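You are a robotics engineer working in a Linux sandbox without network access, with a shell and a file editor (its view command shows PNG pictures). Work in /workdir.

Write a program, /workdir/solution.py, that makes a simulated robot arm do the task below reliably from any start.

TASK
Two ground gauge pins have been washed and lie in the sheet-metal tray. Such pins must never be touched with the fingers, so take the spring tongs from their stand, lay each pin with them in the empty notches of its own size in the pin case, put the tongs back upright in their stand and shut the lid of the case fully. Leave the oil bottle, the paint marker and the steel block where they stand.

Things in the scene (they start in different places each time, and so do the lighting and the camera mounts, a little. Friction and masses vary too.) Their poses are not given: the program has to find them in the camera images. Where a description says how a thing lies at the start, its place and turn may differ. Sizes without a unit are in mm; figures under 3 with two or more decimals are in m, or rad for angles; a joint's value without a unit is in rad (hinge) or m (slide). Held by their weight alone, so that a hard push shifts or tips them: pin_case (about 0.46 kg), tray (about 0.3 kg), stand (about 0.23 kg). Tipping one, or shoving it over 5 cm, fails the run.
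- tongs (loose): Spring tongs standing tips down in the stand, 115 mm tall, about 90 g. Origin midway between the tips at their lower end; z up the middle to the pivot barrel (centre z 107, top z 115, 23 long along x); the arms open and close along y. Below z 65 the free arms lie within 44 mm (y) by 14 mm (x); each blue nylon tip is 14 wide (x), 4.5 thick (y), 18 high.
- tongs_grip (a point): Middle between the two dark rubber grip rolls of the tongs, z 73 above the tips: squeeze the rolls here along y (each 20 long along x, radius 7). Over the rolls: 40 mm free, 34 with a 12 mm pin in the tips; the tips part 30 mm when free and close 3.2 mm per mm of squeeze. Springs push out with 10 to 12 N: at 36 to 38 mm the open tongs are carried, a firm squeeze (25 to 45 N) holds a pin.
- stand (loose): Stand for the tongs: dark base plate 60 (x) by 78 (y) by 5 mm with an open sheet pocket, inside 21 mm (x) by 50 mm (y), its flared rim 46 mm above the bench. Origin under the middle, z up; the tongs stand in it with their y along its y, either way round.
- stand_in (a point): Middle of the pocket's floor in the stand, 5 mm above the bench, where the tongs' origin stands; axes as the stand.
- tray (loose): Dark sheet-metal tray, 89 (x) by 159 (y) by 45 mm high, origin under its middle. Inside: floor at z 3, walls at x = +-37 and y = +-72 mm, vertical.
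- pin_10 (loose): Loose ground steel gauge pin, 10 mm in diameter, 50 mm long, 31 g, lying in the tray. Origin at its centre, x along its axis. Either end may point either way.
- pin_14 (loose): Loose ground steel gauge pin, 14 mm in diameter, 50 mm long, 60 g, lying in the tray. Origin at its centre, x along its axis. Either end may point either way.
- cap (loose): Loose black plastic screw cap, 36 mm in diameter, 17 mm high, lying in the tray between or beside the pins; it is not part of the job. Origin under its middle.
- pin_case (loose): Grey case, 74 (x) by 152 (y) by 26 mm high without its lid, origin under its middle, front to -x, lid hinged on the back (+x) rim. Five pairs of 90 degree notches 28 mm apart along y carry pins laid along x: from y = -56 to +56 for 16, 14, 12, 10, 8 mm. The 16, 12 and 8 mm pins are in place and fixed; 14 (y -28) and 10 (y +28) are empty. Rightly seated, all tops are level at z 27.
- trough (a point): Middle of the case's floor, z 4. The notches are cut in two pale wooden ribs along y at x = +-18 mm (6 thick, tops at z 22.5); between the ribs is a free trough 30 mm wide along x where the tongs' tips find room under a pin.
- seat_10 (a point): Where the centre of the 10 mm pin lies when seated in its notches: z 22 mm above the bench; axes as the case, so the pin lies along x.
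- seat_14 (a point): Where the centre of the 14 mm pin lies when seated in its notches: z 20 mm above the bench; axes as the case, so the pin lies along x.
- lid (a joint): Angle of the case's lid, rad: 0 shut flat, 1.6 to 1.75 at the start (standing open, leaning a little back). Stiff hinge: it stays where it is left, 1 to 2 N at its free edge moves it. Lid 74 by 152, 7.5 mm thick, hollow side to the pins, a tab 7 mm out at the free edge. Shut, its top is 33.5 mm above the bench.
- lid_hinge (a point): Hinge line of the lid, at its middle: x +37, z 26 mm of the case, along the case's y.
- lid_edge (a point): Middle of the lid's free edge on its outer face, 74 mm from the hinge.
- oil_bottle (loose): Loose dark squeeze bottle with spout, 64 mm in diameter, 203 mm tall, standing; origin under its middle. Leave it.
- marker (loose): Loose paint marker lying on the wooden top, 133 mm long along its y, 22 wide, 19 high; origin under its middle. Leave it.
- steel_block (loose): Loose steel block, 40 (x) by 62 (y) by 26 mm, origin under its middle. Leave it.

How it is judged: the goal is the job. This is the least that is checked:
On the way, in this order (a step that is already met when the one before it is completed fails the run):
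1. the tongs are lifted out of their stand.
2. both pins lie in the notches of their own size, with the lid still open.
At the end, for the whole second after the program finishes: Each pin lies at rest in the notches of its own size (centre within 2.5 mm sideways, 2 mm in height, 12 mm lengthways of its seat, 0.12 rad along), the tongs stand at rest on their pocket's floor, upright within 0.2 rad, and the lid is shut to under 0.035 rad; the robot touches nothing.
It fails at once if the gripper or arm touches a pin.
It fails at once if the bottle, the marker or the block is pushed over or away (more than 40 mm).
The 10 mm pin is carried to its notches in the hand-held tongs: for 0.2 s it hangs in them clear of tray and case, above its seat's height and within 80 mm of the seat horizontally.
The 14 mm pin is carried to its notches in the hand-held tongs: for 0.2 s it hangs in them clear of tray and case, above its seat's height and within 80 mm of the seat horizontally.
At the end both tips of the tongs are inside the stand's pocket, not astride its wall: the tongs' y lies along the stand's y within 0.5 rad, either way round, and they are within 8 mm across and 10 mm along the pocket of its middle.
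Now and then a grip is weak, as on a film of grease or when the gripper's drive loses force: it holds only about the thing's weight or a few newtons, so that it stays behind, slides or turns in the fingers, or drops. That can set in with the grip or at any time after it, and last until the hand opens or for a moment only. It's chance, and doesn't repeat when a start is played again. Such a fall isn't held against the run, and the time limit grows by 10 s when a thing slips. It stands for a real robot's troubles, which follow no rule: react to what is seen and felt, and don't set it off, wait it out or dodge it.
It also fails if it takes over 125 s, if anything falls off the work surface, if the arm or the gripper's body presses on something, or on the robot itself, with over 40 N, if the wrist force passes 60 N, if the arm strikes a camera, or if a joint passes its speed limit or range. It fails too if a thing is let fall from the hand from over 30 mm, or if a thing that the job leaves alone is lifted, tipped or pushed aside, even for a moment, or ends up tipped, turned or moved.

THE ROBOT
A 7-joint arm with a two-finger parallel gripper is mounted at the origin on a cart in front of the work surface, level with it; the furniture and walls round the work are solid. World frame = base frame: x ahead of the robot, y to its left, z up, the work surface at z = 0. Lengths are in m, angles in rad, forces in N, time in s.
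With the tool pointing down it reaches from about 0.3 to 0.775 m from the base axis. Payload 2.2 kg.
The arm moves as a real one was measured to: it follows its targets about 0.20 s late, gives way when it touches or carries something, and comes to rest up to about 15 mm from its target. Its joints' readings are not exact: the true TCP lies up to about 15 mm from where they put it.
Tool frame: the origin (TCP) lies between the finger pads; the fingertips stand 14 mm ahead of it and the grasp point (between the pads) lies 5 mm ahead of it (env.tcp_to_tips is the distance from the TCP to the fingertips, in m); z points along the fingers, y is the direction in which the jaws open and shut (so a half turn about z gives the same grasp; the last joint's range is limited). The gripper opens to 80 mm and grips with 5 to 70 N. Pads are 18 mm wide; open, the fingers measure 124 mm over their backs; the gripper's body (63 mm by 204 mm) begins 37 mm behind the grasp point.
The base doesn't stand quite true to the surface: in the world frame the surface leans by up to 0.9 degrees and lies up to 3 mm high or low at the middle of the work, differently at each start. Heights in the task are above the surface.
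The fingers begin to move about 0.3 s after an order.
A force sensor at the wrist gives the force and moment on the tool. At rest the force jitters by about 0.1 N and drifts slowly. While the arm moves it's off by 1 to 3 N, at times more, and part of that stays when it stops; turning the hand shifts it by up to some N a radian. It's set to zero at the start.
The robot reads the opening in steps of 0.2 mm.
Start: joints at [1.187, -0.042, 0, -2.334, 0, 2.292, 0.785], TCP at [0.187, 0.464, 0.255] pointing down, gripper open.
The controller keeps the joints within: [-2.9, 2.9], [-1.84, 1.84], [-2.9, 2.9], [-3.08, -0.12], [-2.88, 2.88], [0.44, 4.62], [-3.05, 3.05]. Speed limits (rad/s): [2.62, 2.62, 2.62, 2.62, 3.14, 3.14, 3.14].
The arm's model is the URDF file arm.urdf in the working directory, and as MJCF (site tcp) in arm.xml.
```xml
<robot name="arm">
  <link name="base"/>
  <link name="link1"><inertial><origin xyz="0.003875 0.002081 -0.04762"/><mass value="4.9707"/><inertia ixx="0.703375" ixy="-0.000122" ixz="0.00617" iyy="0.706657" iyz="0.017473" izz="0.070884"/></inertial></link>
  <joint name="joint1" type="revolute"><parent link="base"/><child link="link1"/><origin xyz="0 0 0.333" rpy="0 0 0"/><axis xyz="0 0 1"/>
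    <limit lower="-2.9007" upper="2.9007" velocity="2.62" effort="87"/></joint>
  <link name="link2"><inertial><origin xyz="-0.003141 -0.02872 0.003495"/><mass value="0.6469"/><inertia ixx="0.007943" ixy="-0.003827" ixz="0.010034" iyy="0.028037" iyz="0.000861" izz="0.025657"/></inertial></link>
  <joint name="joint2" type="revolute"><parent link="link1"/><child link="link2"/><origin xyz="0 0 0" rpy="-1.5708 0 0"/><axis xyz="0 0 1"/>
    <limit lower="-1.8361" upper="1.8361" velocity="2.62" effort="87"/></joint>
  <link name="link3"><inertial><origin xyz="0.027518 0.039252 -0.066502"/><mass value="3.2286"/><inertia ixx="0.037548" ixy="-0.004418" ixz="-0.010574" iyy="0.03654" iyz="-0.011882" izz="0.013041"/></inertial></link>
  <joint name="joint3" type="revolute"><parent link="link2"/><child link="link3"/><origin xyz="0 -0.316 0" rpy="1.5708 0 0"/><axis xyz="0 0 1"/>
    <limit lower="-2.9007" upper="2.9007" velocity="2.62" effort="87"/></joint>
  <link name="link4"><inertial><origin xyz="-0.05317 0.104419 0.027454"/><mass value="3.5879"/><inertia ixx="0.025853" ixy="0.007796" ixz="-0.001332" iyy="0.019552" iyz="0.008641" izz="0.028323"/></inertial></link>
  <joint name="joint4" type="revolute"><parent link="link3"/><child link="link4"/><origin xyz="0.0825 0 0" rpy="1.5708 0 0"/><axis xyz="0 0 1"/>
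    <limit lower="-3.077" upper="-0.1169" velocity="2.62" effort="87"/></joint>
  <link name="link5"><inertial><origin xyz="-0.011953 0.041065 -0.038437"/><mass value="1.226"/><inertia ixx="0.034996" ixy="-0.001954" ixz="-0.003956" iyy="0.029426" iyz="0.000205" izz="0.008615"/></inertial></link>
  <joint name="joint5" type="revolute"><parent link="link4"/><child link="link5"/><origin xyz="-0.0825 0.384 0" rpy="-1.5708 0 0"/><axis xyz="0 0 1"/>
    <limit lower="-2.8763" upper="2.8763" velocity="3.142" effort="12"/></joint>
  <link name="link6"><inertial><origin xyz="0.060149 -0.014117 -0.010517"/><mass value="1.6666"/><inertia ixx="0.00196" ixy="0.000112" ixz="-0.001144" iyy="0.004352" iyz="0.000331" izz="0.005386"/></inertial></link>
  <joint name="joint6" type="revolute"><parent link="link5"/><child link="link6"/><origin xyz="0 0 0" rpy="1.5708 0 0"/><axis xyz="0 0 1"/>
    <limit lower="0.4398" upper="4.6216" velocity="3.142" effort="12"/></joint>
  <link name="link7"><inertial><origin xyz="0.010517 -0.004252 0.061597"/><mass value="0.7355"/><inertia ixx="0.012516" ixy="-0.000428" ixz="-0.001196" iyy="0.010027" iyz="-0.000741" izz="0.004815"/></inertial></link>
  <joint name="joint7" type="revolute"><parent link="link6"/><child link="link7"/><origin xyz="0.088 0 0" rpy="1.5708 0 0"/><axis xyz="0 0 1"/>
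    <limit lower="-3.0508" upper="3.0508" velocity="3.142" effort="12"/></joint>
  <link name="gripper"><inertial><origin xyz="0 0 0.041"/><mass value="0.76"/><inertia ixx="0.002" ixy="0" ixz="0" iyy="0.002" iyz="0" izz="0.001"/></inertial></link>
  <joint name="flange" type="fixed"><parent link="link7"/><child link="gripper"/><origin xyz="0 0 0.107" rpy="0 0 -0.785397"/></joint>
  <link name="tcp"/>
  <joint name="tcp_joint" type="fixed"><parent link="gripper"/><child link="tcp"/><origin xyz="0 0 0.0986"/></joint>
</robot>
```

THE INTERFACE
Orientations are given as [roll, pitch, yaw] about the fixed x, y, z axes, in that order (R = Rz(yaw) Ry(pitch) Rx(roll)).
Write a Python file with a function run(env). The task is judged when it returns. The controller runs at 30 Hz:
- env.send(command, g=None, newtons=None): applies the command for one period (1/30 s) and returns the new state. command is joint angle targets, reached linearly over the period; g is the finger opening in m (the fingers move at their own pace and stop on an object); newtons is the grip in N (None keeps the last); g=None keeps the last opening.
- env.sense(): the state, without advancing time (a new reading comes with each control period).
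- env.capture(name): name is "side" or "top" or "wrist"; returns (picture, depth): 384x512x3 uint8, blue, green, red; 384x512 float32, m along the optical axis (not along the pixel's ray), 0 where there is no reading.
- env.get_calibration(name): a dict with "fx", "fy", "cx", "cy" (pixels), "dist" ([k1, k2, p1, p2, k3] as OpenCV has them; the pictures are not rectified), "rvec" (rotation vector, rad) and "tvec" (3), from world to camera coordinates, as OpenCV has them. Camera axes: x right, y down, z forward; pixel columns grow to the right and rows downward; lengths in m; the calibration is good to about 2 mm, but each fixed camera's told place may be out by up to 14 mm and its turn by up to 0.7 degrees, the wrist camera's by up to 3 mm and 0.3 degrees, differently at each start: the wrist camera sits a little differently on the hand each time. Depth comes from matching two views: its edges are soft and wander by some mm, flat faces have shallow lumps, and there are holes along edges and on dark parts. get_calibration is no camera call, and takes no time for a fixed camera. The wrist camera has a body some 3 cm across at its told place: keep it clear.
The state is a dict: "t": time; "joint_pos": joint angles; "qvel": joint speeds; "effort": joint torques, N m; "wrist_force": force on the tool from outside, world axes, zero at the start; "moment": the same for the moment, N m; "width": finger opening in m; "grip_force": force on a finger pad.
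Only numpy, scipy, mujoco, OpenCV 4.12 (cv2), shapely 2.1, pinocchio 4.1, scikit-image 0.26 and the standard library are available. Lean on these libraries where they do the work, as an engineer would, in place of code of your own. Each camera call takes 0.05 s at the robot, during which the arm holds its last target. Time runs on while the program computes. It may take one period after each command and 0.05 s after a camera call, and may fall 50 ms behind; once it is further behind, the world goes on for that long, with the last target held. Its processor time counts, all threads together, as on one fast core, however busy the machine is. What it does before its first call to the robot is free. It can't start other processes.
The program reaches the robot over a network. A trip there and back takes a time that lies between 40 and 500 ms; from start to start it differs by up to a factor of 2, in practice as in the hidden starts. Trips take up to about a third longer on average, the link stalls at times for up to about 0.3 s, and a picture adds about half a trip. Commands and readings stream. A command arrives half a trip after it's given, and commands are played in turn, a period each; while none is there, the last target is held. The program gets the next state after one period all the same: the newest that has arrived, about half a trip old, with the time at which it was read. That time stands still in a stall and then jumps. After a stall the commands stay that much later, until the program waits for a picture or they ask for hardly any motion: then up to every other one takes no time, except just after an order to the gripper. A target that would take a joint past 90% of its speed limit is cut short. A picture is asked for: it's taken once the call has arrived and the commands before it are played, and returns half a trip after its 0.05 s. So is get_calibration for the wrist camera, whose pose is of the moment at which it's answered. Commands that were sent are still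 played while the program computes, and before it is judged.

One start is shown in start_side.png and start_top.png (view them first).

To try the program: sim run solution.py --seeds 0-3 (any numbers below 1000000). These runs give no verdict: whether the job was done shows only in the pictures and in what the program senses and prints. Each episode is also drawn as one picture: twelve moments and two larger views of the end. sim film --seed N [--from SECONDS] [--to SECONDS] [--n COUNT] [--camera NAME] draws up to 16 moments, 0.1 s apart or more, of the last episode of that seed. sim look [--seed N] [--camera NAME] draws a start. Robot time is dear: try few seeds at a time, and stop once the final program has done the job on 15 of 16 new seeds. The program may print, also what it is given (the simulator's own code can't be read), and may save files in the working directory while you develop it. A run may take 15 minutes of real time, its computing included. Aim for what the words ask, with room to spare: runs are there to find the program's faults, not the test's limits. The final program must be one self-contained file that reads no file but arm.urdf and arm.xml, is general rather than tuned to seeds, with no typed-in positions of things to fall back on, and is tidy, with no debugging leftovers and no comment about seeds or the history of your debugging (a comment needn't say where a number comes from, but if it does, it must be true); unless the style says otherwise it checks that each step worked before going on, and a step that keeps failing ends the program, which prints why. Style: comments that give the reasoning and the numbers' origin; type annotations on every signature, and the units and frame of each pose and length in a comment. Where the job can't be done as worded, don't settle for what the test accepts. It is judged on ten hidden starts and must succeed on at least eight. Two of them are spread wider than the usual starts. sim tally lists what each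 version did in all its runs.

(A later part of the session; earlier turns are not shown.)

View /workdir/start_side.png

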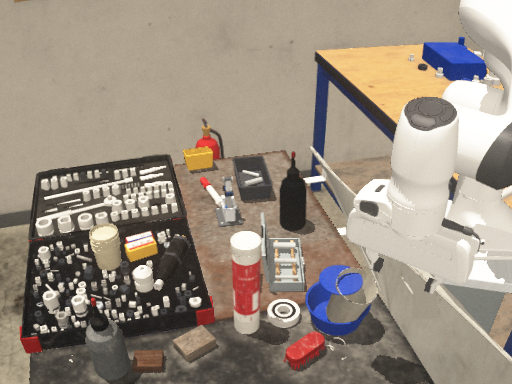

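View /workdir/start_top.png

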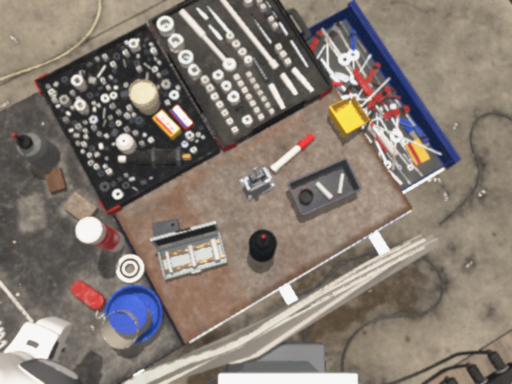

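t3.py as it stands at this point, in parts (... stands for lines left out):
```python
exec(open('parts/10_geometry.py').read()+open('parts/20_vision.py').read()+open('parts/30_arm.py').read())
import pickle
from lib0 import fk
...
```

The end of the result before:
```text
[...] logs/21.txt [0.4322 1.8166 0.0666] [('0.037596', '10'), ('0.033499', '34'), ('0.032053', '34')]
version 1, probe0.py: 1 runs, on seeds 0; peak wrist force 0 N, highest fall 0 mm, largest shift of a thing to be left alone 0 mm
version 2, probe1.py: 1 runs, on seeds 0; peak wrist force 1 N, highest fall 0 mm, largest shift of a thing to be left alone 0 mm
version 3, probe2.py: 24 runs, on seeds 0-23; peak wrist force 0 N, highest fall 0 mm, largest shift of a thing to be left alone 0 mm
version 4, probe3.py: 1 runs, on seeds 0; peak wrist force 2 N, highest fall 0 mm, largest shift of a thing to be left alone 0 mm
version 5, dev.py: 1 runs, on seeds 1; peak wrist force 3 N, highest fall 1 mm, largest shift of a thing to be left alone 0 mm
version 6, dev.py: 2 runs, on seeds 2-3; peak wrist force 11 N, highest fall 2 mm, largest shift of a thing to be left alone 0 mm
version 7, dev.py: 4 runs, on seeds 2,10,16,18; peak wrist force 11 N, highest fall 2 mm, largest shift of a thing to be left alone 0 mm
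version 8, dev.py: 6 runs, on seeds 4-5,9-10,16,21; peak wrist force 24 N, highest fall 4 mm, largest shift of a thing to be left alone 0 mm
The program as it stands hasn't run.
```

```bash
cd /workdir; cp -r parts parts_v1; python - <<'E'
s=open('parts/20_vision.py').read()
s=s.replace('''def find_tips(''','''def is_blue(colours: Array) -> Array:
    """Which colours (blue, green, red) are those of the tongs' tips and of the rings on the rolls."""
    blue, green, red = np.moveaxis(colours.astype(int), -1, 0)
    return (blue > 1.6 * red + 15) & (blue > green + 20)


def clusters(points: Array, gap: float) -> list[Array]:
    """Indices of the groups that points (m) form from above, parted by more than gap (m)."""
    if not len(points):
        return []
    cells = tuple(((points[:, :2] - points[:, :2].min(0)) / gap).astype(int).T)
    occupied = np.zeros((cells[0].max() + 1, cells[1].max() + 1), int)
    np.add.at(occupied, cells, 1)
    labels = ndimage.label(occupied > 2, np.ones((3, 3)))[0][cells]
    return [np.flatnonzero(labels == label)
            for label in np.flatnonzero(np.bincount(labels) > 80) if label]


def tongs_candidates(points: Array) -> list[Pose]:
    """Rough poses of tongs whose visible points these are (m, bench frame)."""
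    top = points[points[:, 2] > 0.07]
    poses = []
    if len(top) > 50:  # Standing, they show their rolls and barrel, which are widest along y.
        wide = np.linalg.svd(top[:, :2] - top[:, :2].mean(0), full_matrices=False)[2][0]
        poses.append(frame(*top[:, :2].mean(0), points[:, 2].max() - TONGS_HEIGHT,
                           np.arctan2(-wide[0], wide[1])))
    # Fallen or leaning, they are longest along z and widest along y; either end may be the top.
    long, wide, _ = np.linalg.svd(points - points.mean(0), full_matrices=False)[2]
    for z in (long, -long):
        pose = np.eye(4)
        pose[:3, :3] = np.c_[np.cross(wide, z), wide, z]
        reach = np.percentile((points - points.mean(0)) @ z, 99)
        pose[:3, 3] = points.mean(0) + (reach - TONGS_HEIGHT) * z
        poses.append(pose)
    return poses


def fit_tongs(points: Array, guess: Pose) -> tuple[Pose, int]:
    """The free tongs' pose from points and a guess (m, one frame), and how many points agree."""
    # They are turned about their grip, which is near the middle of what shows of them.
    grip = frame(z=GRIP_HEIGHT)
    shape, pose = Shape(moved(TONGS.parts, inv(grip))), guess @ grip
    for reach, scales in ((0.02, (0.005, 0.002)), (0.005, (0.001,))):
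        local = apply(inv(pose), points)
        local = local[shape.near(local, reach)]
        step, share = fit(shape, local, range(6), scales)
        pose = pose @ step
    print("DBG fit tongs", len(local), share)
    return pose @ inv(grip), round(share * len(local)) if share > 0.65 else 0


def find_tips(''')
s=s.replace('''    blue, green, red = view.picture[top:bottom, left:right].astype(int).transpose(2, 0, 1)
    labels, _ = ndimage.label((blue > 1.6 * red + 15) & (blue > green + 20))
''','''    labels, _ = ndimage.label(is_blue(view.picture[top:bottom, left:right]))
''')
open('parts/20_vision.py','w').write(s)

s=open('parts/30_arm.py').read()
s=s.replace('''            if joints[-1] is None:
''','''            if joints[-1] is None or (joints[-1] < JOINT_LOW).any() or (joints[-1] > JOINT_HIGH).any():
''').replace("[0.8, 1.1, 0.6, 1.0, 1.1, 0.6, 0.39]","[0.8, 1.15, 0.6, 0.9, 1.2, 0.6, 0.4]").replace("HAND_EXCESS = 1.6","HAND_EXCESS = 1.2")
open('parts/30_arm.py','w').write(s)

s=open('parts/40_scene.py').read()
a=s.index("    def clearance(")
s=s[:a]+'''    def clearance(self, poses: Sequence[Pose], points: Array, reach: float,
                  ignore: Sequence[Any] = (), loose: cKDTree | None = None) -> Array:
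        """For each hand pose (world), how near points (m, hand frame) come to anything (m).

        The result is cut off at reach (m). loose points (m, world) from a close view stand in
        for the coarse clutter.
        """
        world = np.vstack([apply(pose, points) for pose in poses])
        clutter = (loose or self.clutter).query(world, distance_upper_bound=reach)[0]
        nearest = np.minimum(self.distance(world, reach, ignore), clutter)
        return nearest.reshape(len(poses), -1).min(1)

    def unexplained(self, view: View, centre: Array, radius: float, below: float,
                    ignore: Sequence[Any] = ()) -> Array:
        """Indices of a view's points within radius (m) of centre (m, world) and under the
        height below (m) that are neither bench nor a modelled thing."""
        middle = apply(inv(view.bench), centre)
        x, y, z = view.points.T
        near = np.flatnonzero((z > 0.005) & (z < below) & ~view.own
                              & (np.hypot(x - middle[0], y - middle[1]) < radius))
        return near[self.distance(apply(view.bench, view.points[near]), 0.004, ignore) > 0.0025]

    def beside(self, view: View, name: Any, radius: float) -> cKDTree:
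        """Points (m, world) of the low, loose things within radius (m) of a thing."""
        thing = self.things[name]
        middle = apply(thing.pose, (thing.shape.low + thing.shape.high) / 2)
        points = apply(view.bench, view.points[self.unexplained(view, middle, radius, 0.04)])
        points = points[thing.distance(points, 0.005) > 0.004]
        company = cKDTree(points).query_ball_point(points, 0.003, return_length=True)
        return cKDTree(points[company > 12])  # Fewer are stray points off an edge.

    def refit(self, view: View, name: str, rough: bool = False) -> bool:
        """Correct a thing's pose by a view; False if the view does not show it well.

        The pose must be good to about 7 mm already, or to 14 mm if it is said to be rough.
        """
        thing = Thing(self.things[name].shape, view.on_bench(self.things[name].pose))
        # Floors say nothing about the place, and above the rim are lid, tongs or hand.
        above, below = {"bottle": (0.02, 0.16), "case": (0.008, 0.029), "tray": (0.022, 0.048),
                        "stand": (0.008, 0.048)}[name]
        free = (0, 1) if name == "bottle" else FLAT
        passes = [(0.014, (0.005, 0.002))] * rough + [(0.007, (0.003, 0.001))]
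        for reach, scales in passes:
            points = view.around(thing, reach, above, below)
            others = self.distance(apply(thing.pose, points), 0.003, (name, "lid", "tongs"))
            points = points[others > 0.002]
            step, share = fit(thing.shape, points, free, scales)
            thing.pose = thing.pose @ step
        print("DBG refit", name, len(points), round(share, 2), (inv(self.things[name].pose) @ thing.pose)[:3, 3] * 1e3, round(heading(inv(self.things[name].pose) @ thing.pose), 3))
        if share < 0.6 or len(points) < 150:
            return False
        self.things[name] = thing
        if name == "case":
            self.set_lid(self.lid_angle)
        return True

    def measure_lid(self, view: View) -> bool:
        """Read the lid's angle from a view; False if it does not show the lid on the case."""
        hinge = view.on_bench(self.things["case"].pose) @ lid_pose(0)
        points = apply(inv(hinge) @ view.bench, view.points[~view.own])
        x, y, z = points.T
        radius = np.hypot(x, z)
        points = points[(np.abs(y) < 0.07) & (radius > 0.03) & (radius < 0.083) & (z > 0.003)
                        & (x < 0.03)]
        points = points[self.distance(apply(hinge, points), 0.008, ("case", "lid")) > 0.006]
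        if len(points) < 150:
            return False
        x, _, z = points.T
        angle = np.median(np.arctan2(z, -x) - np.arcsin(LID_TOP / np.hypot(x, z)))
        step, share = fit(LID, apply(frame(pitch=-angle), points), (4,), (0.003, 0.001))
        angle += np.arcsin(step[0, 2])
        print("DBG lid", len(points), angle, share)
        if share < 0.6:
            return False
        self.set_lid(float(angle))
        return True

    def find_tongs(self, view: View, centre: Array, radius: float) -> bool:
        """Look for the free tongs, in any attitude, within radius (m) of centre (m, world)."""
        near = self.unexplained(view, centre, radius, 0.125, ignore=("tongs",))
        points, blue = view.points[near].astype(float), is_blue(view.colours[near])
        fits = []
        if "tongs" in self.things:
            fits.append(fit_tongs(points, inv(view.bench) @ self.things["tongs"].pose))
        if not fits or fits[0][1] < 300:
            fits += [fit_tongs(points[group], guess) for group in clusters(points, 0.006)
                     if blue[group].sum() > 5 and np.ptp(points[group], axis=0).max() < 0.17
                     for guess in tongs_candidates(points[group])]
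        pose, count = max(fits, key=lambda pair: pair[1], default=(None, 0))
        if count < 300:
            return False
        print("DBG tongs", count, pose[:3, 3], pose[:3, 2], pose[:3, 1], (inv(self.things["stand"].pose) @ view.bench @ pose)[:3, 3] * 1e3)
        if pose[2, 2] > np.cos(0.07):  # They cannot rest at so small a lean: they stand upright.
            grip = view.bench @ pose @ frame(z=GRIP_HEIGHT + 0.02)
            floor = self.floor(grip[None, :3, 3])[0]
            pose = inv(view.bench) @ view.on_bench(grip, floor)
        self.things["tongs"] = Thing(TONGS, view.bench @ pose)
        return True

    def find_pin(self, view: View, size: int, centre: Array, radius: float) -> bool:
        """Look for a loose pin within radius (m) of centre (m, world)."""
        points = view.points[self.unexplained(view, centre, radius, 0.045, ignore=(size,))]
        last = [inv(view.bench) @ self.things[size].pose] if size in self.things else []
        fresh = (guess for group in clusters(points, 0.003)
                 if np.ptp(points[group], axis=0).max() < 0.125  # shorter than the marker
                 for guess in pin_candidates(points[group], size))
        for guess in itertools.chain(last, fresh):
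            pose = fit_pin(points, size, guess)
            if pose is None:
                continue
            # It must rest on something. That also tells the two sizes apart, by 4 mm.
            axis = apply(pose, np.outer(np.linspace(-0.023, 0.023, 24), (1, 0, 0)))
            support = np.minimum(self.distance(apply(view.bench, axis), 0.02, (size,)), axis[:, 2])
            print("DBG pin", size, pose[:3, 3], round(heading(pose), 3), round(pose[2, 0], 3), support.min() - size * MM / 2)
            if abs(support.min() - size * MM / 2) < 0.0019:
                pitch = -np.arcsin(pose[2, 0])
                level = frame(*pose[:3, 3], heading(pose), pitch if abs(pitch) > 0.05 else 0)
                self.things[size] = Thing(PINS[size], view.bench @ level)
                return True
        return False

    def seated(self, size: int) -> bool:
        """Whether a pin was last seen in its notches, on both ribs."""
        if size not in self.things:
            return False
        pin = inv(self.things["case"].pose @ SEATS[size]) @ self.things[size].pose
        print("DBG seated", size, pin[:3, 3] * 1e3, pin[1:3, 0])
        return bool((np.abs(pin[:3, 3]) < (0.008, 0.0022, 0.0019)).all()
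                    and norm(pin[1:3, 0]) < 0.08)

    def tongs_are_home(self) -> bool:
        """Whether the tongs were last seen standing in the pocket."""
        if "tongs" not in self.things:
            return False
        tongs = inv(self.things["stand"].pose @ frame(z=POCKET_FLOOR)) @ self.things["tongs"].pose
        return bool((np.abs(tongs[:3, 3]) < (0.007, 0.009, 0.004)).all()
                    and abs(tongs[1, 0]) < 0.3 and tongs[2, 2] > np.cos(0.15))
'''
open('parts/40_scene.py','w').write(s)
s=open('parts/20_vision.py').read()
s=s.replace('''        self.colours = picture[valid]
''','''        self.colours = picture[valid]
        self.own = np.zeros(len(world), bool)  # which points are on the hand or what it holds
''').replace("(self.points[:, 2] < below)]","(self.points[:, 2] < below) & ~self.own]")
open('parts/20_vision.py','w').write(s)
E
cat > parts/50_job.py <<'E'


# -------------------------------------------------------------------------------------- job

TIME_LIMIT = 135.0  # s: 125, and 10 more after a slip
TRIES = 4  # for each step

# The pads are blocks 17.6 by 18.4 mm; the wrist camera sees their top, side and inner faces.
PADS = Shape([box((0, s * 44, FINGERTIP / MM + 9.2), (17.6, 8, 18.4)) for s in (-1, 1)])
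PAD_MIDDLE = FINGERTIP + 0.0092  # m, z in the hand frame

SQUEEZE = 35.0  # N, middle of the range that holds a pin
FIRM = 7.0  # N: a sound grip reads more, as the springs alone press with 10 N
SHUT = 0.027  # m, an opening less than that of the closed tongs, so the squeeze is by force
WITH_PIN = (0.0308, 0.036)  # m: squeezed, the tongs read 29 mm empty and 32 to 34 with a pin
TONGS_WEIGHT = 0.9  # N
CARRY_GAP = 24  # mm between the tips while the empty tongs are carried

HALF_TURNS = (np.eye(4), frame(yaw=np.pi))  # tongs, pins and hand work either way round
BODY_ROOM = 0.02  # m, wanted between the hand and anything else
BODY_LEAST = 0.005  # m, never less than this
TIPS_ROOM = 0.004  # m, wanted round the tongs' tips and the fingertips
CRAMPED = 2.5  # a penalty above which another way is looked for: about 8 mm of room

LID_HALF = 1.05  # rad: from here on a push on the lid goes mostly downwards
LID_SHUT = 0.025  # rad: the task's 0.035, less the error of measuring it


def opening_for(gap: float) -> float:
    """Finger opening (m) at which the tips are gap (mm) apart.

    They close 3.2 mm per mm of squeeze, from 39.2 mm on, as the rolls sink a little into the
    pads. Above 38 mm the springs no longer press the rolls on the pads firmly.
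    """
    return min(39.2 - (30 - gap) / 3.2, 37.8) * MM


@dataclass(frozen=True, eq=False)
class Grasp:
    """A way to hold the tongs."""
    hand: Pose  # the hand's pose in the tongs' frame
    width: float  # m, the tongs' size between the pads
    opening: float  # m, ordered to hold them
    back: float  # m, drawn back by this the fingertips are 20 mm clear of the tongs

    @property
    def wide(self) -> float:
        """Opening (m) for coming to the tongs and leaving them."""
        return self.width + 0.016


# The working grasp. The barrel meets the palm with the TCP 79 mm above the tips, the rolls
# leave the pads at 86.6 mm, and squeezing lifts the barrel by 2 mm.
BY_ROLLS = Grasp(frame(z=0.0825), 0.040, opening_for(CARRY_GAP), 0.066)
# Held by the ends of the barrel, the gripper's long body lies across the tongs instead of
# along them. This gets them out of and into a stand that the bottle is too close to.
BY_BARREL = Grasp(frame(z=0.111, yaw=np.pi / 2), 0.018, 0.012, 0.038)
# Fallen tongs are taken by the upper half of the rolls at a slant, so that the hand is above
# the bench both while they lie and when they stand again.
ASLANT = [Grasp(frame(0.005, 0, GRIP_HEIGHT, pitch=slant) @ frame(z=-PAD_MIDDLE), 0.040,
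                opening_for(CARRY_GAP), 0.06) for slant in (0.87, 1.1)]


class Slipped(Failed):
    """The tongs or the pin are no longer held as they were."""


def cheapest(options: Iterable[tuple[float, Any]], penalty: Callable[[Any], float]
             ) -> tuple[Any, float]:
    """The option with the least cost plus penalty, and its penalty; None if all are infinite."""
    best, least = (None, np.inf), np.inf
    for cost, option in sorted(options, key=lambda pair: pair[0]):
        if cost >= least:
            break
        extra = penalty(option)
        if cost + extra < least:
            best, least = (option, extra), cost + extra
    return best


def crowding(clearance: float, least: float, room: float) -> float:
    """Penalty for a clearance (m): 0 with room to spare, 4 at the least allowed, then infinite."""
    return np.inf if clearance < least else 4 * (max(room - clearance, 0) / (room - least)) ** 2


def raised(pose: Pose, height: float) -> Pose:
    """A hand pose (world) drawn back along the hand's own axis by height (m)."""
    return pose @ frame(z=height)


class Job:
    """The steps of the task. Each one looks, acts, checks, and raises Failed if it went wrong."""

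    def __init__(self, env: Any) -> None:
        self.env = env
        self.arm = Arm(env)
        self.scene = Scene()
        self.lens = Lens(env.get_calibration("wrist"))
        self.mount = inv(self.arm.pose) @ self.lens.pose  # the camera's pose in the hand
        self.body = body_points(self.mount[:3, 3])
        self.grasp: Grasp | None = None  # how the tongs are held, if they are
        self.tongs = np.eye(4)  # their pose in the hand
        self.sound = True  # False if the grasp has gone weak or crooked and must be made anew
        self.pin: Thing | None = None  # the pin in them, with its pose in the tongs
        self.pin_size = 0  # mm
        self.laid: set[int] = set()  # sizes of the pins seen in their notches
        self.lost: dict[Any, Array] = {}  # where (m, world) the tongs or a pin went missing

    # ---- looking

    def look(self, *names: str) -> View:
        """Stop, take a wrist picture and correct the poses of the named things by it."""
        view = View(*self.arm.finish(picture=True), self.lens, self.arm.pose @ self.mount,
                    self.scene.bench, self.scene.floor)
        self.scene.bench = view.bench
        points = self.in_hand(view)
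        view.own = (points[:, 2] > FINGERTIP - 0.006) & (np.abs(points[:, 0]) < 0.025) & (
            np.abs(points[:, 1]) < 0.07)
        if self.grasp:
            view.own |= TONGS.near(apply(inv(self.tongs), points), 0.004)
        if self.grasp is BY_ROLLS:
            self.measure_tongs(view, points)
        for name in names:
            if not (self.scene.refit(view, name) or self.scene.refit(view, name, rough=True)):
                raise Failed(f"the wrist camera does not show the {name} where it was")
        return view

    def in_hand(self, view: View) -> Array:
        """The points (m, hand frame) of a view taken where the hand now is."""
        return apply((inv(self.arm.pose) @ view.bench).astype(np.float32), view.points)

    def measure_tongs(self, view: View, points: Array) -> None:
        """Correct the tongs' pose in the hand by a view and its points (m, hand frame)."""
        # The depth of the rolls shows whether they have slid on the pads.
        half = self.arm.state["width"] / MM / 2
        rolls = Shape([rod((0, s * (half - 6.6), 0), 14, 20) for s in (-1, 1)])
        grip = apply(self.tongs, np.array([0, 0, GRIP_HEIGHT]))
        at_rolls = frame(grip[0], 0, grip[2], pitch=np.arcsin(self.tongs[0, 2]))
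        local = apply(inv(at_rolls), points[view.own])
        local = local[rolls.near(local, 0.005) & (np.abs(local[:, 1]) < (half - 2) * MM)]
        step, share = fit(rolls, local, (0, 2), (0.002, 0.001))
        slide = at_rolls[:3, :3] @ step[:3, 3]
        print("DBG rolls", slide * 1e3, share, len(local))
        if share > 0.5 and norm(slide) > 0.002:  # Less is within the error of this fit.
            self.tongs, grip = frame(*slide) @ self.tongs, grip + slide
        # The tips show how the tongs have turned: they are where their ray from the camera
        # leaves the sphere that they can reach about the grip.
        ray = find_tips(view, self.arm.pose @ self.tongs)
        if ray is None:
            raise Slipped("the tips of the tongs are not where they should be")
        ray = self.arm.pose[:3, :3].T @ ray
        expected = apply(self.tongs, np.array([0.007, 0, 0])) - grip
        camera = self.mount[:3, 3] - grip
        along = -camera @ ray
        seen = camera + ray * (along + np.sqrt(max(
            along ** 2 - camera @ camera + expected @ expected, 0)))
        self.tongs = frame(*grip) @ turn_between(expected, seen) @ frame(*-grip) @ self.tongs
        print("DBG tips", (seen - expected) * 1e3, self.tongs[:3, 3] * 1e3)
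        if grip[2] < FINGERTIP + 0.001 or self.tongs[2, 2] < np.cos(0.15):
            self.sound = False

    def search(self, name: Any, places: Sequence[Array], found: Callable[[View, Array], bool]
               ) -> None:
        """Look down on places (m, world) in turn until found(view, place) says that a lost
        thing is there."""
        yaw = heading(self.scene.things["case"].pose)
        for place in places:
            local = apply(inv(self.scene.bench), place)
            self.go_above(self.scene.bench @ frame(*local[:2], 0, yaw), 0.2)
            view = self.look()
            for other in ("case", "tray", "stand"):  # What fell may have shifted them.
                self.scene.refit(view, other)
            if found(view, place):
                self.lost.pop(name, None)
                return
        raise Failed("the tongs are nowhere to be seen" if name == "tongs"
                     else f"the {name} mm pin is nowhere to be seen")

    def likely_places(self, first: Array) -> list[Array]:
        """Places (m, world) that together cover the work, starting from first (m, world)."""
        things = [self.scene.things[name].pose[:3, 3] for name in ("tray", "case", "stand")]
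        places = [first]
        for place in sorted(things, key=lambda place: norm(place - first)):
            if norm((place - first)[:2]) > 0.06:
                places.append(place)
        return places

    # ---- moving

    def held_points(self) -> Array:
        """Points (m, hand frame) on the fingers and on whatever they hold."""
        points = [finger_points(max(self.arm.opening, self.grasp.width if self.grasp else 0))]
        if self.grasp:
            points.append(apply(self.tongs, TONGS.skin(0.008)))
        if self.pin:
            points.append(apply(self.tongs @ self.pin.pose, self.pin.shape.skin(0.008)))
        return np.vstack(points)

    def travel(self, goal: Pose) -> None:
        """Take the hand to goal (world) by the shortest arch that keeps clear of everything."""
        start = self.arm.forward(self.arm.wanted)
        points = np.vstack([self.body, self.held_points()])
        side = np.cross(goal[:3, 3] - start[:3, 3], (0, 0, 1))
        side /= max(norm(side), 0.05)
        arches = []
        for rise, bend in itertools.product((0, 0.03, 0.06, 0.1, 0.14, 0.19), (0, -0.07, 0.07)):
            first, last = coordinates(start), coordinates(goal)
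            first[2] = last[2] = max(first[2], last[2]) + rise
            middle = (first + last) / 2 + np.r_[side * bend, 0, 0, 0]
            legs = [start, *(frame(*row) for row in (first, middle, last)), goal]
            length = sum(norm((a - b)[:3, 3]) for a, b in zip(legs, legs[1:]))
            arches.append((length / 0.3, legs))
        ends = self.scene.clearance([start, goal], points, BODY_ROOM)

        def penalty(legs: list[Pose]) -> float:
            if not all(map(self.arm.reaches, legs[1:-1])):
                return np.inf
            poses = timed_path(legs, 0.3, 0.55)[4:-3:3]
            # Near the ends the path cannot have more room than the ends themselves have.
            away = np.array([[norm((pose - end)[:3, 3]) for end in (start, goal)]
                             for pose in poses])
            room = np.minimum((ends + 0.15 * away).min(1), BODY_ROOM)
            spare = (self.scene.clearance(poses, points, BODY_ROOM) - room).min()
            return crowding(spare, -0.011, -0.002)

        legs, pen = cheapest(arches, penalty)
        if legs is None:
            raise Failed("there is no clear way for the hand")
        print("DBG travel", coordinates(goal), "via", legs[2][:3, 3], "ends", ends * 1e3, "pen", pen)
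        self.arm.move(legs[1:], 0.3, 0.55)

    def swivel_cost(self, hand: Pose) -> float:
        """What it costs to turn the hand to a pose (world): about the time it takes, in s."""
        return abs(coordinates(hand)[3] - coordinates(self.arm.pose)[3]) / 2.5

    def hand_penalty(self, poses: Sequence[Pose], opening: float, ignore: Sequence[Any] = (),
                     loose: cKDTree | None = None) -> float:
        """Penalty for hand poses (world) out of reach or near things; opening in m."""
        if not all(map(self.arm.reaches, poses)):
            return np.inf
        scene = self.scene
        over_bench = min(apply(inv(scene.bench) @ pose, self.body)[:, 2].min() for pose in poses)
        body = min(scene.clearance(poses, self.body, BODY_ROOM, ignore).min(), over_bench)
        fingers = scene.clearance(poses, finger_points(opening), 0.008, ignore, loose).min()
        return crowding(body, BODY_LEAST, BODY_ROOM) + crowding(fingers, 0.003, 0.008)

    def go_above(self, place: Pose, height: float) -> None:
        """Bring the TCP at least height (m) above a place (world), lined up with it."""
        options = [(self.swivel_cost(hand) + 12 * more, hand)
                   for turn in HALF_TURNS for more in (0, 0.03, 0.06, 0.1, 0.15)
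                   for hand in [place @ turn @ frame(z=height + more)]]
        held = self.held_points()
        hand, _ = cheapest(options, lambda hand: self.hand_penalty([hand], 0.06) + crowding(
            self.scene.clearance([hand], held, BODY_ROOM)[0], BODY_LEAST, BODY_ROOM))
        if hand is None:
            raise Failed("there is no room to look from")
        self.travel(hand)

    def lower(self, ready: Pose, goal: Pose, point: Array, tolerance: float) -> None:
        """Bring the hand to goal by way of ready (both world), where it stops to check its aim.

        point (m, hand frame) must then be within tolerance (m) of its place. The rest of the
        way is slow, and given up if the hand meets something.
        """
        arm = self.arm
        arm.move([ready], 0.12)
        if arm.arrive(ready, point, tolerance) > 2.5 * tolerance:
            raise Failed("the arm does not come to its target")
        before = arm.state["wrist_force"][2]
        # 4 N is above what the sensor is off by while the arm moves slowly.
        met = arm.move([goal], 0.045, 0.3, lambda: arm.state["wrist_force"][2] > before + 4)
        arm.finish(free=False)
        print("DBG lowered", (apply(arm.pose, point) - apply(goal, point)) * 1e3, met)
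        if norm(apply(arm.pose, point) - apply(goal, point)) > (0.003 if met else 0.005):
            arm.move([ready], 0.06)
            raise Failed("the hand met something on its way down")

    # ---- survey

    def survey(self) -> None:
        """Map the bench with the top camera, then correct the map from above with the wrist's."""
        scene, arm = self.scene, self.arm
        lens = Lens(self.env.get_calibration("top"))
        top = View(*self.env.capture("top"), lens, lens.pose)
        # The robot is in the picture: its arm is above everything, its hand round the TCP.
        robot = (top.points[:, 2] > 0.28) | (norm(top.points - arm.pose[:3, 3], axis=1) < 0.11)
        heights = fill_holes(height_map(top.points[~robot]))
        found = find_things(heights)
        # From 0.38 m up the hand clears everything and the wrist camera sees all four things.
        middle = np.mean([pose[:2, 3] for pose in found.values()], axis=0)
        overview = frame(*middle, 0.38, heading(found["case"])) @ frame(x=0.02)
        arm.move([frame(z=0.1) @ arm.pose, overview], 0.35, 0.6)
        view = self.look()
        self.correct_mount(view)
        to_world = view.bench @ frame(*map_shift(heights, height_map(view.points[~view.own])))
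        scene.things = {name: Thing(SHAPES[name], to_world @ found[name]) for name in found}
        scene.set_lid(LID_OPEN)
        for name in found:  # One that is hidden from here is measured when the hand gets to it.
            scene.refit(view, name, rough=True)
        scene.things["tongs"] = Thing(TONGS, scene.things["stand"].pose @ frame(z=POCKET_FLOOR))
        scene.chart(heights, to_world)

    def correct_mount(self, view: View) -> None:
        """Remove the error of the camera's told place by where it sees the open fingers' pads."""
        points = self.in_hand(view)
        pads = PADS.near(points, 0.005) & (view.colours.max(1) < 130)  # The fingers are white.
        step, share = fit(PADS, points[pads], (0, 1, 2), (0.002, 0.0007))
        print("DBG mount", step[:3, 3] * 1e3, share, pads.sum(), np.percentile(view.colours[pads].max(1), 90))
        if share < 0.6 or norm(step[:3, 3]) > 0.009:
            raise Failed("the wrist camera does not show the finger pads where they should be")
        self.mount = inv(step) @ self.mount
        view.bench = self.arm.pose @ self.mount @ inv(view.camera) @ view.bench

    # ---- tongs

    def plan_grasp(self, tongs: Pose, grasp: Grasp, loose: cKDTree | None = None
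                   ) -> tuple[Pose | None, float]:
        """The best hand pose (world) for a grasp of tongs at a pose (world), and its penalty."""
        hands = [tongs @ turn @ grasp.hand for turn in HALF_TURNS]
        options = [(self.swivel_cost(hand), hand) for hand in hands if hand[2, 2] > 0.4]
        return cheapest(options, lambda hand: self.hand_penalty(
            [hand, raised(hand, grasp.back)], grasp.wide, ("tongs",), loose))

    def grasp_tongs(self, wanted: Grasp) -> None:
        """Take the free tongs, in the wanted way if there is room for it, and lift them."""
        scene, arm = self.scene, self.arm
        if "tongs" not in scene.things:
            self.search("tongs", self.likely_places(self.lost["tongs"]),
                        lambda view, place: scene.find_tongs(view, place, 0.22))
        tongs = scene.things["tongs"].pose
        # A slanting hand makes for long ways, and any but the wanted grasp has to be changed.
        options = [(CRAMPED * (grasp is not wanted) + 3 * (1 - hand[2, 2]) + penalty, (grasp, hand))
                   for grasp in (BY_ROLLS, BY_BARREL, *ASLANT)
                   for hand, penalty in [self.plan_grasp(tongs, grasp, NOTHING)] if hand is not None
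                   if min(apply(inv(scene.bench) @ hand, finger_points(grasp.wide))[:, 2]) > 0]
        if not options:
            raise Failed("there is no room to take the tongs")
        grasp, hand = min(options, key=lambda pair: pair[0])[1]
        arm.opening = grasp.wide
        self.travel(raised(hand, grasp.back))
        view = self.look()
        scene.refit(view, "stand")
        if not scene.find_tongs(view, hand[:3, 3], 0.1):
            self.lost["tongs"] = hand[:3, 3]
            del scene.things["tongs"]
            raise Failed("the tongs are no longer where they were")
        tongs = scene.things["tongs"].pose
        if (inv(hand) @ tongs @ grasp.hand)[1, 1] < 0:
            tongs = tongs @ HALF_TURNS[1]
        hand = tongs @ grasp.hand
        loose = scene.beside(view, "tongs", 0.09)
        if np.isinf(self.hand_penalty([hand], grasp.wide, ("tongs",), loose)):
            raise Failed("something is in the way of the fingers")
        arm.move([raised(hand, grasp.back - 0.02), raised(hand, 0.012), hand], (0.12, 0.12, 0.04))
        on_target = arm.arrive(hand, np.zeros(3), 0.001) < 0.0025
        if on_target:
            arm.grip(grasp.opening, SQUEEZE)
        print("DBG grip", arm.state["width"], arm.state["grip_force"])
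        if arm.state["grip_force"] < FIRM or abs(arm.state["width"] - grasp.width) > 0.004:
            arm.grip(grasp.wide, SQUEEZE)
            arm.move([raised(hand, grasp.back)], 0.12)
            raise Failed("the fingers did not get a firm hold of the tongs")
        self.grasp, self.tongs, self.sound = grasp, inv(arm.pose) @ tongs, True
        # The fingers have centred them.
        self.tongs[1, 3] -= apply(self.tongs, grasp.hand[:3, 3])[1]
        del scene.things["tongs"]
        arm.load, arm.watch = TONGS_WEIGHT, self.check_hold
        up = tongs[:3, 2] if tongs[2, 2] > 0.9 else np.array([0, 0, 1])  # out of the pocket
        arm.move([frame(*(0.06 * up)) @ arm.pose], 0.12)

    def plan_standing(self, place: Pose) -> tuple[Pose | None, float]:
        """The best hand pose (world) with the held tongs at a place (world), and its penalty."""
        hands = [place @ turn @ inv(self.tongs) for turn in HALF_TURNS]
        return cheapest([(self.swivel_cost(hand), hand) for hand in hands],
                        lambda hand: self.hand_penalty(
                            [hand, frame(z=0.058) @ hand, raised(hand, self.grasp.back)],
                            self.grasp.wide))

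    def stand_tongs(self, place: Pose, in_stand: bool) -> None:
        """Stand the held tongs upright at a place (world) and let go of them."""
        scene, arm, grasp = self.scene, self.arm, self.grasp
        hand, _ = self.plan_standing(place)
        if hand is None:
            raise Failed("there is no room for the hand to put the tongs down")
        self.travel(frame(z=0.058) @ hand)  # The tips are 17 mm above the pocket's rim.
        if in_stand:
            self.look("stand")
            place = scene.things["stand"].pose @ frame(z=POCKET_FLOOR)
        else:
            view = self.look()
            place = view.on_bench(place)
            if len(scene.unexplained(view, place[:3, 3], 0.03, 0.035)) > 60:
                scene.bare = scene.bare[norm(scene.bare - place[:3, 3], axis=1) > 0.05]
                raise Failed("something lies where the tongs were to stand")
        if (inv(hand @ self.tongs) @ place)[0, 0] < 0:
            place = place @ HALF_TURNS[1]
        # Going 1 mm too deep makes sure that they stand before the fingers open.
        ready, hand = (place @ frame(z=z) @ inv(self.tongs)
                       for z in (0.047 if in_stand else 0.012, -0.001))
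        self.lower(ready, hand, self.tongs[:3, 3], 0.0015)
        arm.watch, arm.load = None, 0.0
        arm.grip(grasp.wide, SQUEEZE)
        self.grasp = None
        scene.things["tongs"] = Thing(TONGS, place)
        arm.move([raised(hand, grasp.back)], 0.12)

    def spare_place(self, then: Grasp) -> Pose:
        """A pose (world) on the bare bench where the held tongs can stand and be taken anew."""
        here = self.arm.pose @ self.tongs
        yaw = np.arctan2(-here[0, 1], here[1, 1])
        # The hand lowers them only a short way, so spots that are close by come first.
        options = [(5 * norm((point - self.arm.pose[:3, 3])[:2]) + abs(turn) / 2,
                    frame(*point, yaw + turn))
                   for point in self.scene.bare for turn in np.arange(-1, 3) * np.pi / 4]

        def penalty(place: Pose) -> float:
            if self.scene.distance(place[None, :3, 3], 0.05)[0] < 0.045:
                return np.inf
            first = self.plan_standing(place)[1]
            return first if np.isinf(first) else first + self.plan_grasp(place, then)[1]

        place, _ = cheapest(options, penalty)
        if place is None:
            raise Failed("there is no free spot on the bench to stand the tongs on")
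        return place

    def hold_tongs(self, grasp: Grasp) -> None:
        """End up holding the tongs soundly in the given way.

        A grasp is changed by standing them on the bench and taking them anew.
        """
        if self.grasp is None:
            self.grasp_tongs(grasp)
        if self.grasp is not grasp or not self.sound:
            self.stand_tongs(self.spare_place(grasp), in_stand=False)
            self.grasp_tongs(grasp)
        if self.grasp is not grasp:
            raise Failed("there is no room to change the grasp on the tongs")

    def return_tongs(self) -> None:
        """Put the tongs back in their stand and see that they are in it."""
        scene = self.scene
        pocket = scene.things["stand"].pose @ frame(z=POCKET_FLOOR)
        if not self.grasp:
            self.grasp_tongs(BY_ROLLS if self.plan_grasp(pocket, BY_ROLLS)[1] < CRAMPED
                             else BY_BARREL)
        if self.plan_standing(pocket)[1] > CRAMPED:
            self.hold_tongs(min((BY_ROLLS, BY_BARREL),
                                key=lambda grasp: self.plan_grasp(pocket, grasp)[1]))
        self.stand_tongs(pocket, in_stand=True)
        if not scene.find_tongs(self.look("stand"), pocket[:3, 3], 0.1):
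            self.lost["tongs"] = pocket[:3, 3]
            del scene.things["tongs"]
        if not scene.tongs_are_home():
            raise Failed("the tongs do not stand in the pocket")

    # ---- slips

    def check_hold(self) -> None:
        """Run every period while the tongs are held: raise Slipped if the grip has changed."""
        width, force = self.arm.state["width"], self.arm.state["grip_force"]
        if force < (0.6 * FIRM if self.sound else 0.3):
            raise Slipped(f"the grip on the tongs fell to {force:.1f} N")
        if width < min(self.grasp.width - 0.004, 0.028):
            raise Slipped("the tongs have left the fingers")
        if self.pin and not WITH_PIN[0] < width < WITH_PIN[1]:
            raise Slipped(f"the pin is gone, the fingers being {width / MM:.1f} mm apart")

    def take_stock(self) -> None:
        """After a slip: stop, and find out what is still in the hand."""
        arm, scene = self.arm, self.scene
        place = apply(arm.pose, self.tongs[:3, 3])
        arm.watch = None
        arm.finish(free=False)
        state = arm.state
        if self.pin and WITH_PIN[0] < state["width"] < WITH_PIN[1] and state["grip_force"] > 15:
            try:
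                self.measure_held_pin(self.look())
                arm.watch = self.check_hold
                return
            except Slipped:
                pass
        if self.pin:
            self.lost[self.pin_size], self.pin = place, None
        arm.grip(self.grasp.opening, SQUEEZE)
        held = arm.state["grip_force"] > 0.3 and arm.state["width"] > self.grasp.width - 0.004
        self.sound &= arm.state["grip_force"] > FIRM
        if held:
            try:
                self.look()
            except Slipped:
                held = False
        print("DBG stock", held, self.sound, arm.state["width"], arm.state["grip_force"])
        if held:
            arm.load, arm.watch = TONGS_WEIGHT, self.check_hold
        else:
            arm.load, self.grasp, self.lost["tongs"] = 0.0, None, place
            arm.grip(BY_ROLLS.wide, SQUEEZE)
        arm.move([frame(z=0.06) @ arm.pose], 0.12)
        for size in PINS:  # Whatever fell may have struck a pin that lay near.
            if size in scene.things and norm((scene.things[size].pose[:3, 3] - place)[:2]) < 0.12:
                self.forget_pin(size)

    # ---- pins

    def forget_pin(self, size: int) -> None:
        """Note that a pin has to be looked for, starting where it last was."""
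        self.lost[size] = self.scene.things.pop(size).pose[:3, 3]
        self.laid.discard(size)

    def search_pin(self, size: int) -> None:
        """Find a pin that is lost, or has not been seen yet and so should be in the tray."""
        scene = self.scene
        if size not in self.lost:
            self.go_above(scene.things["tray"].pose, 0.17)
            view = self.look("tray")
            for unseen in PINS.keys() - scene.things.keys() - self.lost.keys():
                if not scene.find_pin(view, unseen, scene.things["tray"].pose[:3, 3], 0.085):
                    self.lost[unseen] = scene.things["tray"].pose[:3, 3]
        if size in self.lost:
            self.search(size, self.likely_places(self.lost[size]),
                        lambda view, place: scene.find_pin(view, size, place, 0.22))

    def tongs_penalty(self, hand: Pose, gap: float, size: int, loose: cKDTree) -> float:
        """Penalty for working on pin size with the hand at a pose (world), the tips gap (mm)
        apart, among loose things' points (m, world)."""
        points = apply(self.tongs, lower_arms(gap))
        room = self.scene.clearance([hand, raised(hand, 0.02)], points, TIPS_ROOM, (size,), loose)
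        penalty = crowding(room.min(), -0.001, TIPS_ROOM)
        return penalty if np.isinf(penalty) else penalty + self.hand_penalty(
            [hand, raised(hand, 0.045)], BY_ROLLS.width)

    def plan_pick(self, size: int, loose: cKDTree, turn_cost: float) -> tuple[Pose, float]:
        """Hand pose (world) and tip gap (mm) for taking a pin among loose points (m, world).

        A pin is round, so the tongs may lean about its axis to keep the hand off the bottle
        or the tongs off a wall, as long as the tips still reach below its middle.
        """
        pin, radius = self.scene.things[size].pose, size * MM / 2
        options = []
        for turn, lean, slide, spare in itertools.product(
                HALF_TURNS, np.arange(-4, 5) * 0.07, (0, -0.004, 0.004), (11, 7, 4)):
            gap = min(size + spare, 25)
            # The lower tip's outer edge stays 0.7 mm above what the pin lies on.
            depth = (radius - 0.0007 - (gap / 2 + 4.5) * MM * abs(np.sin(lean))) / np.cos(lean)
            if depth > 0.0012:
                hand = pin @ turn @ frame(slide, roll=lean) @ frame(z=-depth) @ inv(self.tongs)
                cost = (turn_cost * self.swivel_cost(hand) + 4 * abs(lean) + 100 * abs(slide)
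                        + (11 - spare) ** 2 / 30 + 400 * max(0.003 - depth, 0))
                options.append((cost, (hand, gap)))
        best, pen = cheapest(options, lambda option: self.tongs_penalty(*option, size, loose))
        if best is None:
            raise Failed(f"the tongs find no room round the {size} mm pin")
        print("DBG pick", coordinates(best[0]), best[1], pen, loose.n)
        return best

    def pick_pin(self, size: int) -> None:
        """Take a pin with the tongs and lift it above the tray's rim."""
        scene, arm = self.scene, self.arm
        hand, gap = self.plan_pick(size, NOTHING, 1)
        arm.opening = opening_for(gap)
        self.travel(raised(hand, 0.05))
        view = self.look()
        scene.refit(view, "tray")
        if not scene.find_pin(view, size, scene.things[size].pose[:3, 3], 0.05):
            self.forget_pin(size)
            raise Failed(f"the {size} mm pin is no longer where it was")
        hand, gap = self.plan_pick(size, scene.beside(view, size, 0.06), 4)
        arm.opening = opening_for(gap)
        if self.swivel_cost(hand) > 0.3:  # A half turn would spoil the measurement.
            self.travel(raised(hand, 0.05))
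            if scene.find_pin(view := self.look(), size, scene.things[size].pose[:3, 3], 0.05):
                hand, gap = self.plan_pick(size, scene.beside(view, size, 0.06), 100)
        self.lower(raised(hand, size * MM + 0.004), hand, self.tongs[:3, 3], 0.001)
        pin = inv(arm.pose @ self.tongs) @ scene.things[size].pose
        print("DBG at pin", pin[:3, 3] * 1e3)
        if pin[2, 3] > 0.0005:
            arm.grip(SHUT, SQUEEZE)
        print("DBG squeeze", arm.state["width"], arm.state["grip_force"])
        if arm.state["grip_force"] < 20 or not WITH_PIN[0] < arm.state["width"] < WITH_PIN[1]:
            self.sound &= arm.opening > SHUT or arm.state["grip_force"] > 20
            arm.grip(opening_for(gap), SQUEEZE)
            arm.move([raised(hand, 0.05)], 0.1)
            raise Failed(f"the tongs did not close firmly on the {size} mm pin")
        # The tips have centred the pin and turned it along their faces.
        pitch = -np.arctan(pin[2, 0] / pin[0, 0])
        self.pin = Thing(PINS[size], frame(pin[0, 3], 0, pin[2, 3], pitch=pitch))
        self.pin_size = size
        del scene.things[size]
        arm.load = TONGS_WEIGHT + 0.003 * size ** 2  # N: 31 g at 10 mm, 60 g at 14 mm
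        arm.move([raised(hand, 0.058)], 0.12)

    def plan_place(self, turn_cost: float) -> Pose:
        """Hand pose (world) that has the held pin 1 mm above its seat."""
        size = self.pin_size
        seat = self.scene.things["case"].pose @ frame(z=0.001) @ SEATS[size]
        options = [(turn_cost * self.swivel_cost(hand) + 4 * abs(lean), hand)
                   for turn in HALF_TURNS for lean in np.arange(-6, 7) * 0.07
                   for hand in [seat @ turn @ frame(roll=lean) @ inv(self.tongs @ self.pin.pose)]]
        hand, pen = cheapest(options, lambda hand: self.tongs_penalty(hand, size + 7, size, NOTHING))
        if hand is None:
            raise Failed(f"there is no room for the hand above the {size} mm notches")
        print("DBG place", coordinates(hand), pen)
        return hand

    def measure_held_pin(self, view: View) -> None:
        """See that the pin is in the tongs, and correct its pose if it has moved in them."""
        pin, size = self.pin, self.pin_size
        points = apply(inv(self.tongs), self.in_hand(view))
        points = points[pin.shape.near(apply(inv(pin.pose), points), 0.012)]
        points = points[Shape(tongs_parts(size)).distance(points) > 0.0015]
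        pose = fit_pin(points, size, pin.pose, least=0.014)
        if pose is None:
            raise Slipped(f"the {size} mm pin is not to be seen in the tongs")
        change = inv(pin.pose) @ pose
        print("DBG held", change[:3, 3] * 1e3, change[1:3, 0])
        # Smaller changes are within the error of this fit.
        if abs(change[0, 3]) > 0.004 or abs(change[2, 3]) > 0.0012 or abs(change[2, 0]) > 0.04:
            pin.pose = frame(pose[0, 3], 0, pose[2, 3], pitch=-np.arcsin(pose[2, 0]))

    def place_pin(self) -> None:
        """Lay the held pin in its notches and look where it has come to lie."""
        scene, arm, size = self.scene, self.arm, self.pin_size
        self.travel(raised(self.plan_place(1), 0.04))
        self.measure_held_pin(self.look("case"))
        hand = self.plan_place(4)
        if self.swivel_cost(hand) > 0.3:  # A half turn would spoil the measurement.
            self.travel(raised(hand, 0.04))
            self.look("case")
            hand = self.plan_place(100)
        self.lower(raised(hand, 0.012), hand, (self.tongs @ self.pin.pose)[:3, 3], 0.001)
        self.pin, arm.load = None, TONGS_WEIGHT
        scene.things[size] = Thing(PINS[size], scene.things["case"].pose @ SEATS[size])
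        arm.grip(opening_for(size + 7), SQUEEZE)
        arm.move([raised(hand, 0.02), raised(hand, 0.055)], (0.06, 0.12))
        arm.opening = opening_for(CARRY_GAP)
        view = self.look("case")
        scene.measure_lid(view)
        if not scene.find_pin(view, size, scene.things["case"].pose[:3, 3], 0.1):
            self.forget_pin(size)

    def lay_pin(self, size: int) -> None:
        """Bring one pin from wherever it lies to its notches."""
        if not self.pin:
            self.hold_tongs(BY_ROLLS)
            if size not in self.scene.things:
                self.search_pin(size)
            if not self.scene.seated(size):
                self.pick_pin(size)
        if self.pin:
            self.place_pin()
        if not self.scene.seated(size):
            raise Failed(f"the {size} mm pin does not lie in its notches")
        self.laid.add(size)

    # ---- lid

    def look_at_lid(self) -> None:
        """Measure the lid's angle from where the hand is, and the case's pose if it shows."""
        view = self.look()
        if self.scene.lid_angle > 1.3 and not self.scene.refit(view, "case"):
            self.scene.refit(view, "case", rough=True)
        if not self.scene.measure_lid(view):
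            raise Failed("the wrist camera does not show the lid on the case")

    def plan_pinch(self, turn_cost: float) -> list[Pose] | None:
        """Hand poses (world): above the lid, astride its edge, and on from there to LID_HALF."""
        case, angle = self.scene.things["case"].pose, self.scene.lid_angle
        options = []
        for side, along in itertools.product((-1, 1), (-0.06, -0.045, -0.03, 0.03, 0.045, 0.06)):
            # The pads take the lid beside its tab, their middles 66 mm from the hinge. That
            # shrinks by 1.5 mm on the way, so that an error does not lift the case.
            path = [case @ lid_pose(turned) @ frame(-radius, along, LID_TOP / 2, pitch=-np.pi / 2)
                    @ frame(z=-PAD_MIDDLE, yaw=side * np.pi / 2)
                    for turned, radius in np.linspace((angle, 0.066), (LID_HALF, 0.0645), 5)]
            options.append((turn_cost * self.swivel_cost(path[0]) + 10 * abs(along),
                            [raised(path[0], 0.045), *path, raised(path[-1], 0.035)]))
        path, pen = cheapest(options, lambda path: self.hand_penalty(
            [path[k] for k in (0, 1, 3, 5, 6)], 0.03, ("lid",)))
        print("DBG pinch", pen)
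        return path

    def tip_lid_forward(self) -> None:
        """Pinch the upright lid and turn it well past the vertical, if there is room to.

        A push on the upright lid takes about as much force as slides the case on the bench.
        Turning it between the fingers takes only a moment.
        """
        arm = self.arm
        path = self.plan_pinch(1)
        if path is None:
            return
        arm.opening = 0.03
        self.travel(path[0])
        self.look_at_lid()
        path = self.plan_pinch(100)
        if path is None or self.swivel_cost(path[0]) > 0.3:
            return
        self.lower(raised(path[1], 0.03), path[1], np.zeros(3), 0.002)
        arm.grip(0.0, 50.0)
        print("DBG pinched", arm.state["width"], arm.state["grip_force"])
        before = arm.state["wrist_force"].copy()
        if arm.state["width"] > 0.002:
            arm.move(path[2:-1], 0.06, stop=lambda: norm(arm.state["wrist_force"] - before) > 15)
            arm.finish(free=False)
            self.scene.set_lid(LID_HALF)
        print("DBG turned", arm.state["width"], arm.state["wrist_force"] - before)
        arm.grip(0.024, SQUEEZE)
        arm.move([raised(arm.pose, 0.035)], 0.12)

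    def push_path(self, grip: Pose, along: float) -> list[Pose]:
        """Hand poses (world) in which the closed fingertips push the lid shut from behind.

        grip is the hand's turn in the case's frame and along (m) the place along the hinge.
        The fingertips spiral in from 67 to 50 mm off the hinge: near the edge the push is
        lightest, and their drag towards the hinge holds the case down.
        """
        case, now = self.scene.things["case"].pose, self.scene.lid_angle
        corners = lattice((-0.009, 0.009), (-0.012, 0.012), (0,)) @ grip[:3, :3].T
        first = min(now, np.pi / 2)
        poses = []
        for angle in np.linspace(first, 0, 9):
            lid = lid_pose(angle)
            outward = LID_TOP - (corners @ lid[:3, 2]).min()
            tips = apply(lid, np.array([-0.05 - 0.017 * angle / (np.pi / 2), along, outward]))
            poses.append(frame(*tips) @ grip @ frame(z=-FINGERTIP))
        # The push starts 12 mm off the lid, however far back its edge leans.
        start = frame(*lid_pose(first)[:3, 2] * (0.012 + 0.081 * (now - first))) @ poses[0]
        return [case @ pose for pose in (frame(z=0.045) @ start, start, *poses)]

    def plan_push(self, turn_cost: float) -> list[Pose]:
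        """The best of the paths that push_path makes."""
        scene = self.scene
        # An upright lid pushed off its middle would twist the case round.
        places = (0,) if scene.lid_angle > 1.3 else (0, -0.025, 0.025, -0.05, 0.05)
        options = [(turn_cost * self.swivel_cost(scene.things["case"].pose @ grip)
                    + 4 * abs(pitch) + 5 * abs(roll) + 25 * abs(along), (grip, along))
                   for yaw in np.arange(8) * np.pi / 4 for pitch in (0, -0.2, -0.4)
                   for roll in (0, -0.15, 0.15) for along in places
                   for grip in [frame(pitch=pitch, roll=roll) @ frame(yaw=yaw)]]

        def penalty(option: tuple[Pose, float]) -> float:
            path = self.push_path(*option)
            approach = self.hand_penalty(path[:2], 0)
            return approach if np.isinf(approach) else max(
                approach, self.hand_penalty(path[4::3], 0, ("lid", "case", *PINS)))

        best, pen = cheapest(options, penalty)
        if best is None:
            raise Failed("there is no room for the hand to push the lid")
        print("DBG lid path", coordinates(best[0])[3:], best[1], pen)
        return self.push_path(*best)

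    def shut_lid(self) -> None:
        """Shut the lid and see that it is."""
        scene, arm = self.scene, self.arm
        if scene.lid_angle > 1.3:
            self.tip_lid_forward()
        arm.opening = 0.0
        self.travel(self.plan_push(1)[0])
        self.look_at_lid()
        path = self.plan_push(100)
        arm.move(path[:2], 0.12)
        before = arm.state["wrist_force"].copy()

        def pushing(limit: float) -> Callable[[], bool]:
            return lambda: norm(arm.state["wrist_force"] - before) > limit

        # The hinge gives way to 3 N at most; much more means that the lid is down, or stuck.
        if not arm.move(path[2:], 0.055, stop=pushing(7)):
            # The arm is soft: to press with 6 N it needs a target well below the lid.
            arm.move([frame(z=-0.015) @ path[-1]], 0.025, 0.2, pushing(6))
        arm.finish(free=False)
        print("DBG pressed", arm.state["wrist_force"] - before, (inv(path[-1]) @ arm.pose)[:3, 3] * 1e3)
        arm.move([frame(z=0.075) @ arm.pose], 0.15)
        self.look_at_lid()
        if scene.lid_angle > LID_SHUT:
            raise Failed(f"the lid is still {scene.lid_angle:.2f} rad open")

    # ---- the whole job

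    def next_step(self, failures: Counter) -> tuple[str, Callable[[], None]] | None:
        """What remains to be done first, by what has been seen so far."""
        steps = {f"lay the {size} mm pin": partial(self.lay_pin, size) for size in PINS
                 if size not in self.laid and not (self.pin and size != self.pin_size)}
        if steps:  # A pin that gives trouble may be hemmed in by the other, so they take turns.
            return min(steps.items(), key=lambda step: failures[step[0]])
        if not self.scene.tongs_are_home():
            return "put the tongs back", self.return_tongs
        if self.scene.lid_angle > LID_SHUT:
            return "shut the lid", self.shut_lid
        return None

    def do(self) -> None:
        """Work until nothing remains to be done, or a step keeps failing."""
        self.survey()
        failures: Counter = Counter()
        while step := self.next_step(failures):
            what, action = step
            try:
                if self.slipped:
                    self.take_stock()
                    self.slipped = False
                    continue
                action()
                print(f"Done: {what}.")
            except Failed as failure:
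                failures[what] += 1
                if failures[what] >= TRIES or self.arm.state["t"] > TIME_LIMIT:
                    raise Failed(f"could not {what}: {failure}") from failure
                print(f"Trouble while trying to {what}: {failure}.")
                self.slipped = isinstance(failure, Slipped)
        print("DBG friction", self.arm.friction.ravel())


def run(env: Any) -> None:
    """Do the task with the robot env; if a step keeps failing, stop and say why."""
    try:
        Job(env).do()
    except Failed as failure:
        print(f"Stopped: {failure}.")
E
python - <<'E'
s=open('parts/50_job.py').read()
s=s.replace("""        failures: Counter = Counter()
""","""        failures: Counter = Counter()
        slipped = False
""").replace("self.slipped","slipped")
open('parts/50_job.py','w').write(s)
s=open('parts/10_geometry.py').read()
s=s.replace("import itertools\nfrom dataclasses import dataclass\n","import itertools\nfrom collections import Counter\nfrom dataclasses import dataclass\nfrom functools import cache, partial\n")
open('parts/10_geometry.py','w').write(s)
s=open('parts/40_scene.py').read()
s=s.replace("def finger_points","@cache\ndef finger_points").replace("NOTHING = cKD",'''@cache
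def lower_arms(gap: float) -> Array:
    """Points (m, tongs' frame) on the tongs below the rolls, with the tips gap (mm) apart.

    The lowest 6 mm are left out: they are meant to come close to the floor.
    """
    points = Shape(tongs_parts(gap)).skin(0.004)
    return points[(points[:, 2] > 0.006) & (points[:, 2] < 0.066)]


NOTHING = cKD''')
open('parts/40_scene.py','w').write(s)
E
sh build.sh; sh batch.sh dev.py 4 23; grep -vE "DBG (travel|arrive|refit|pin |seated)" last.txt
```

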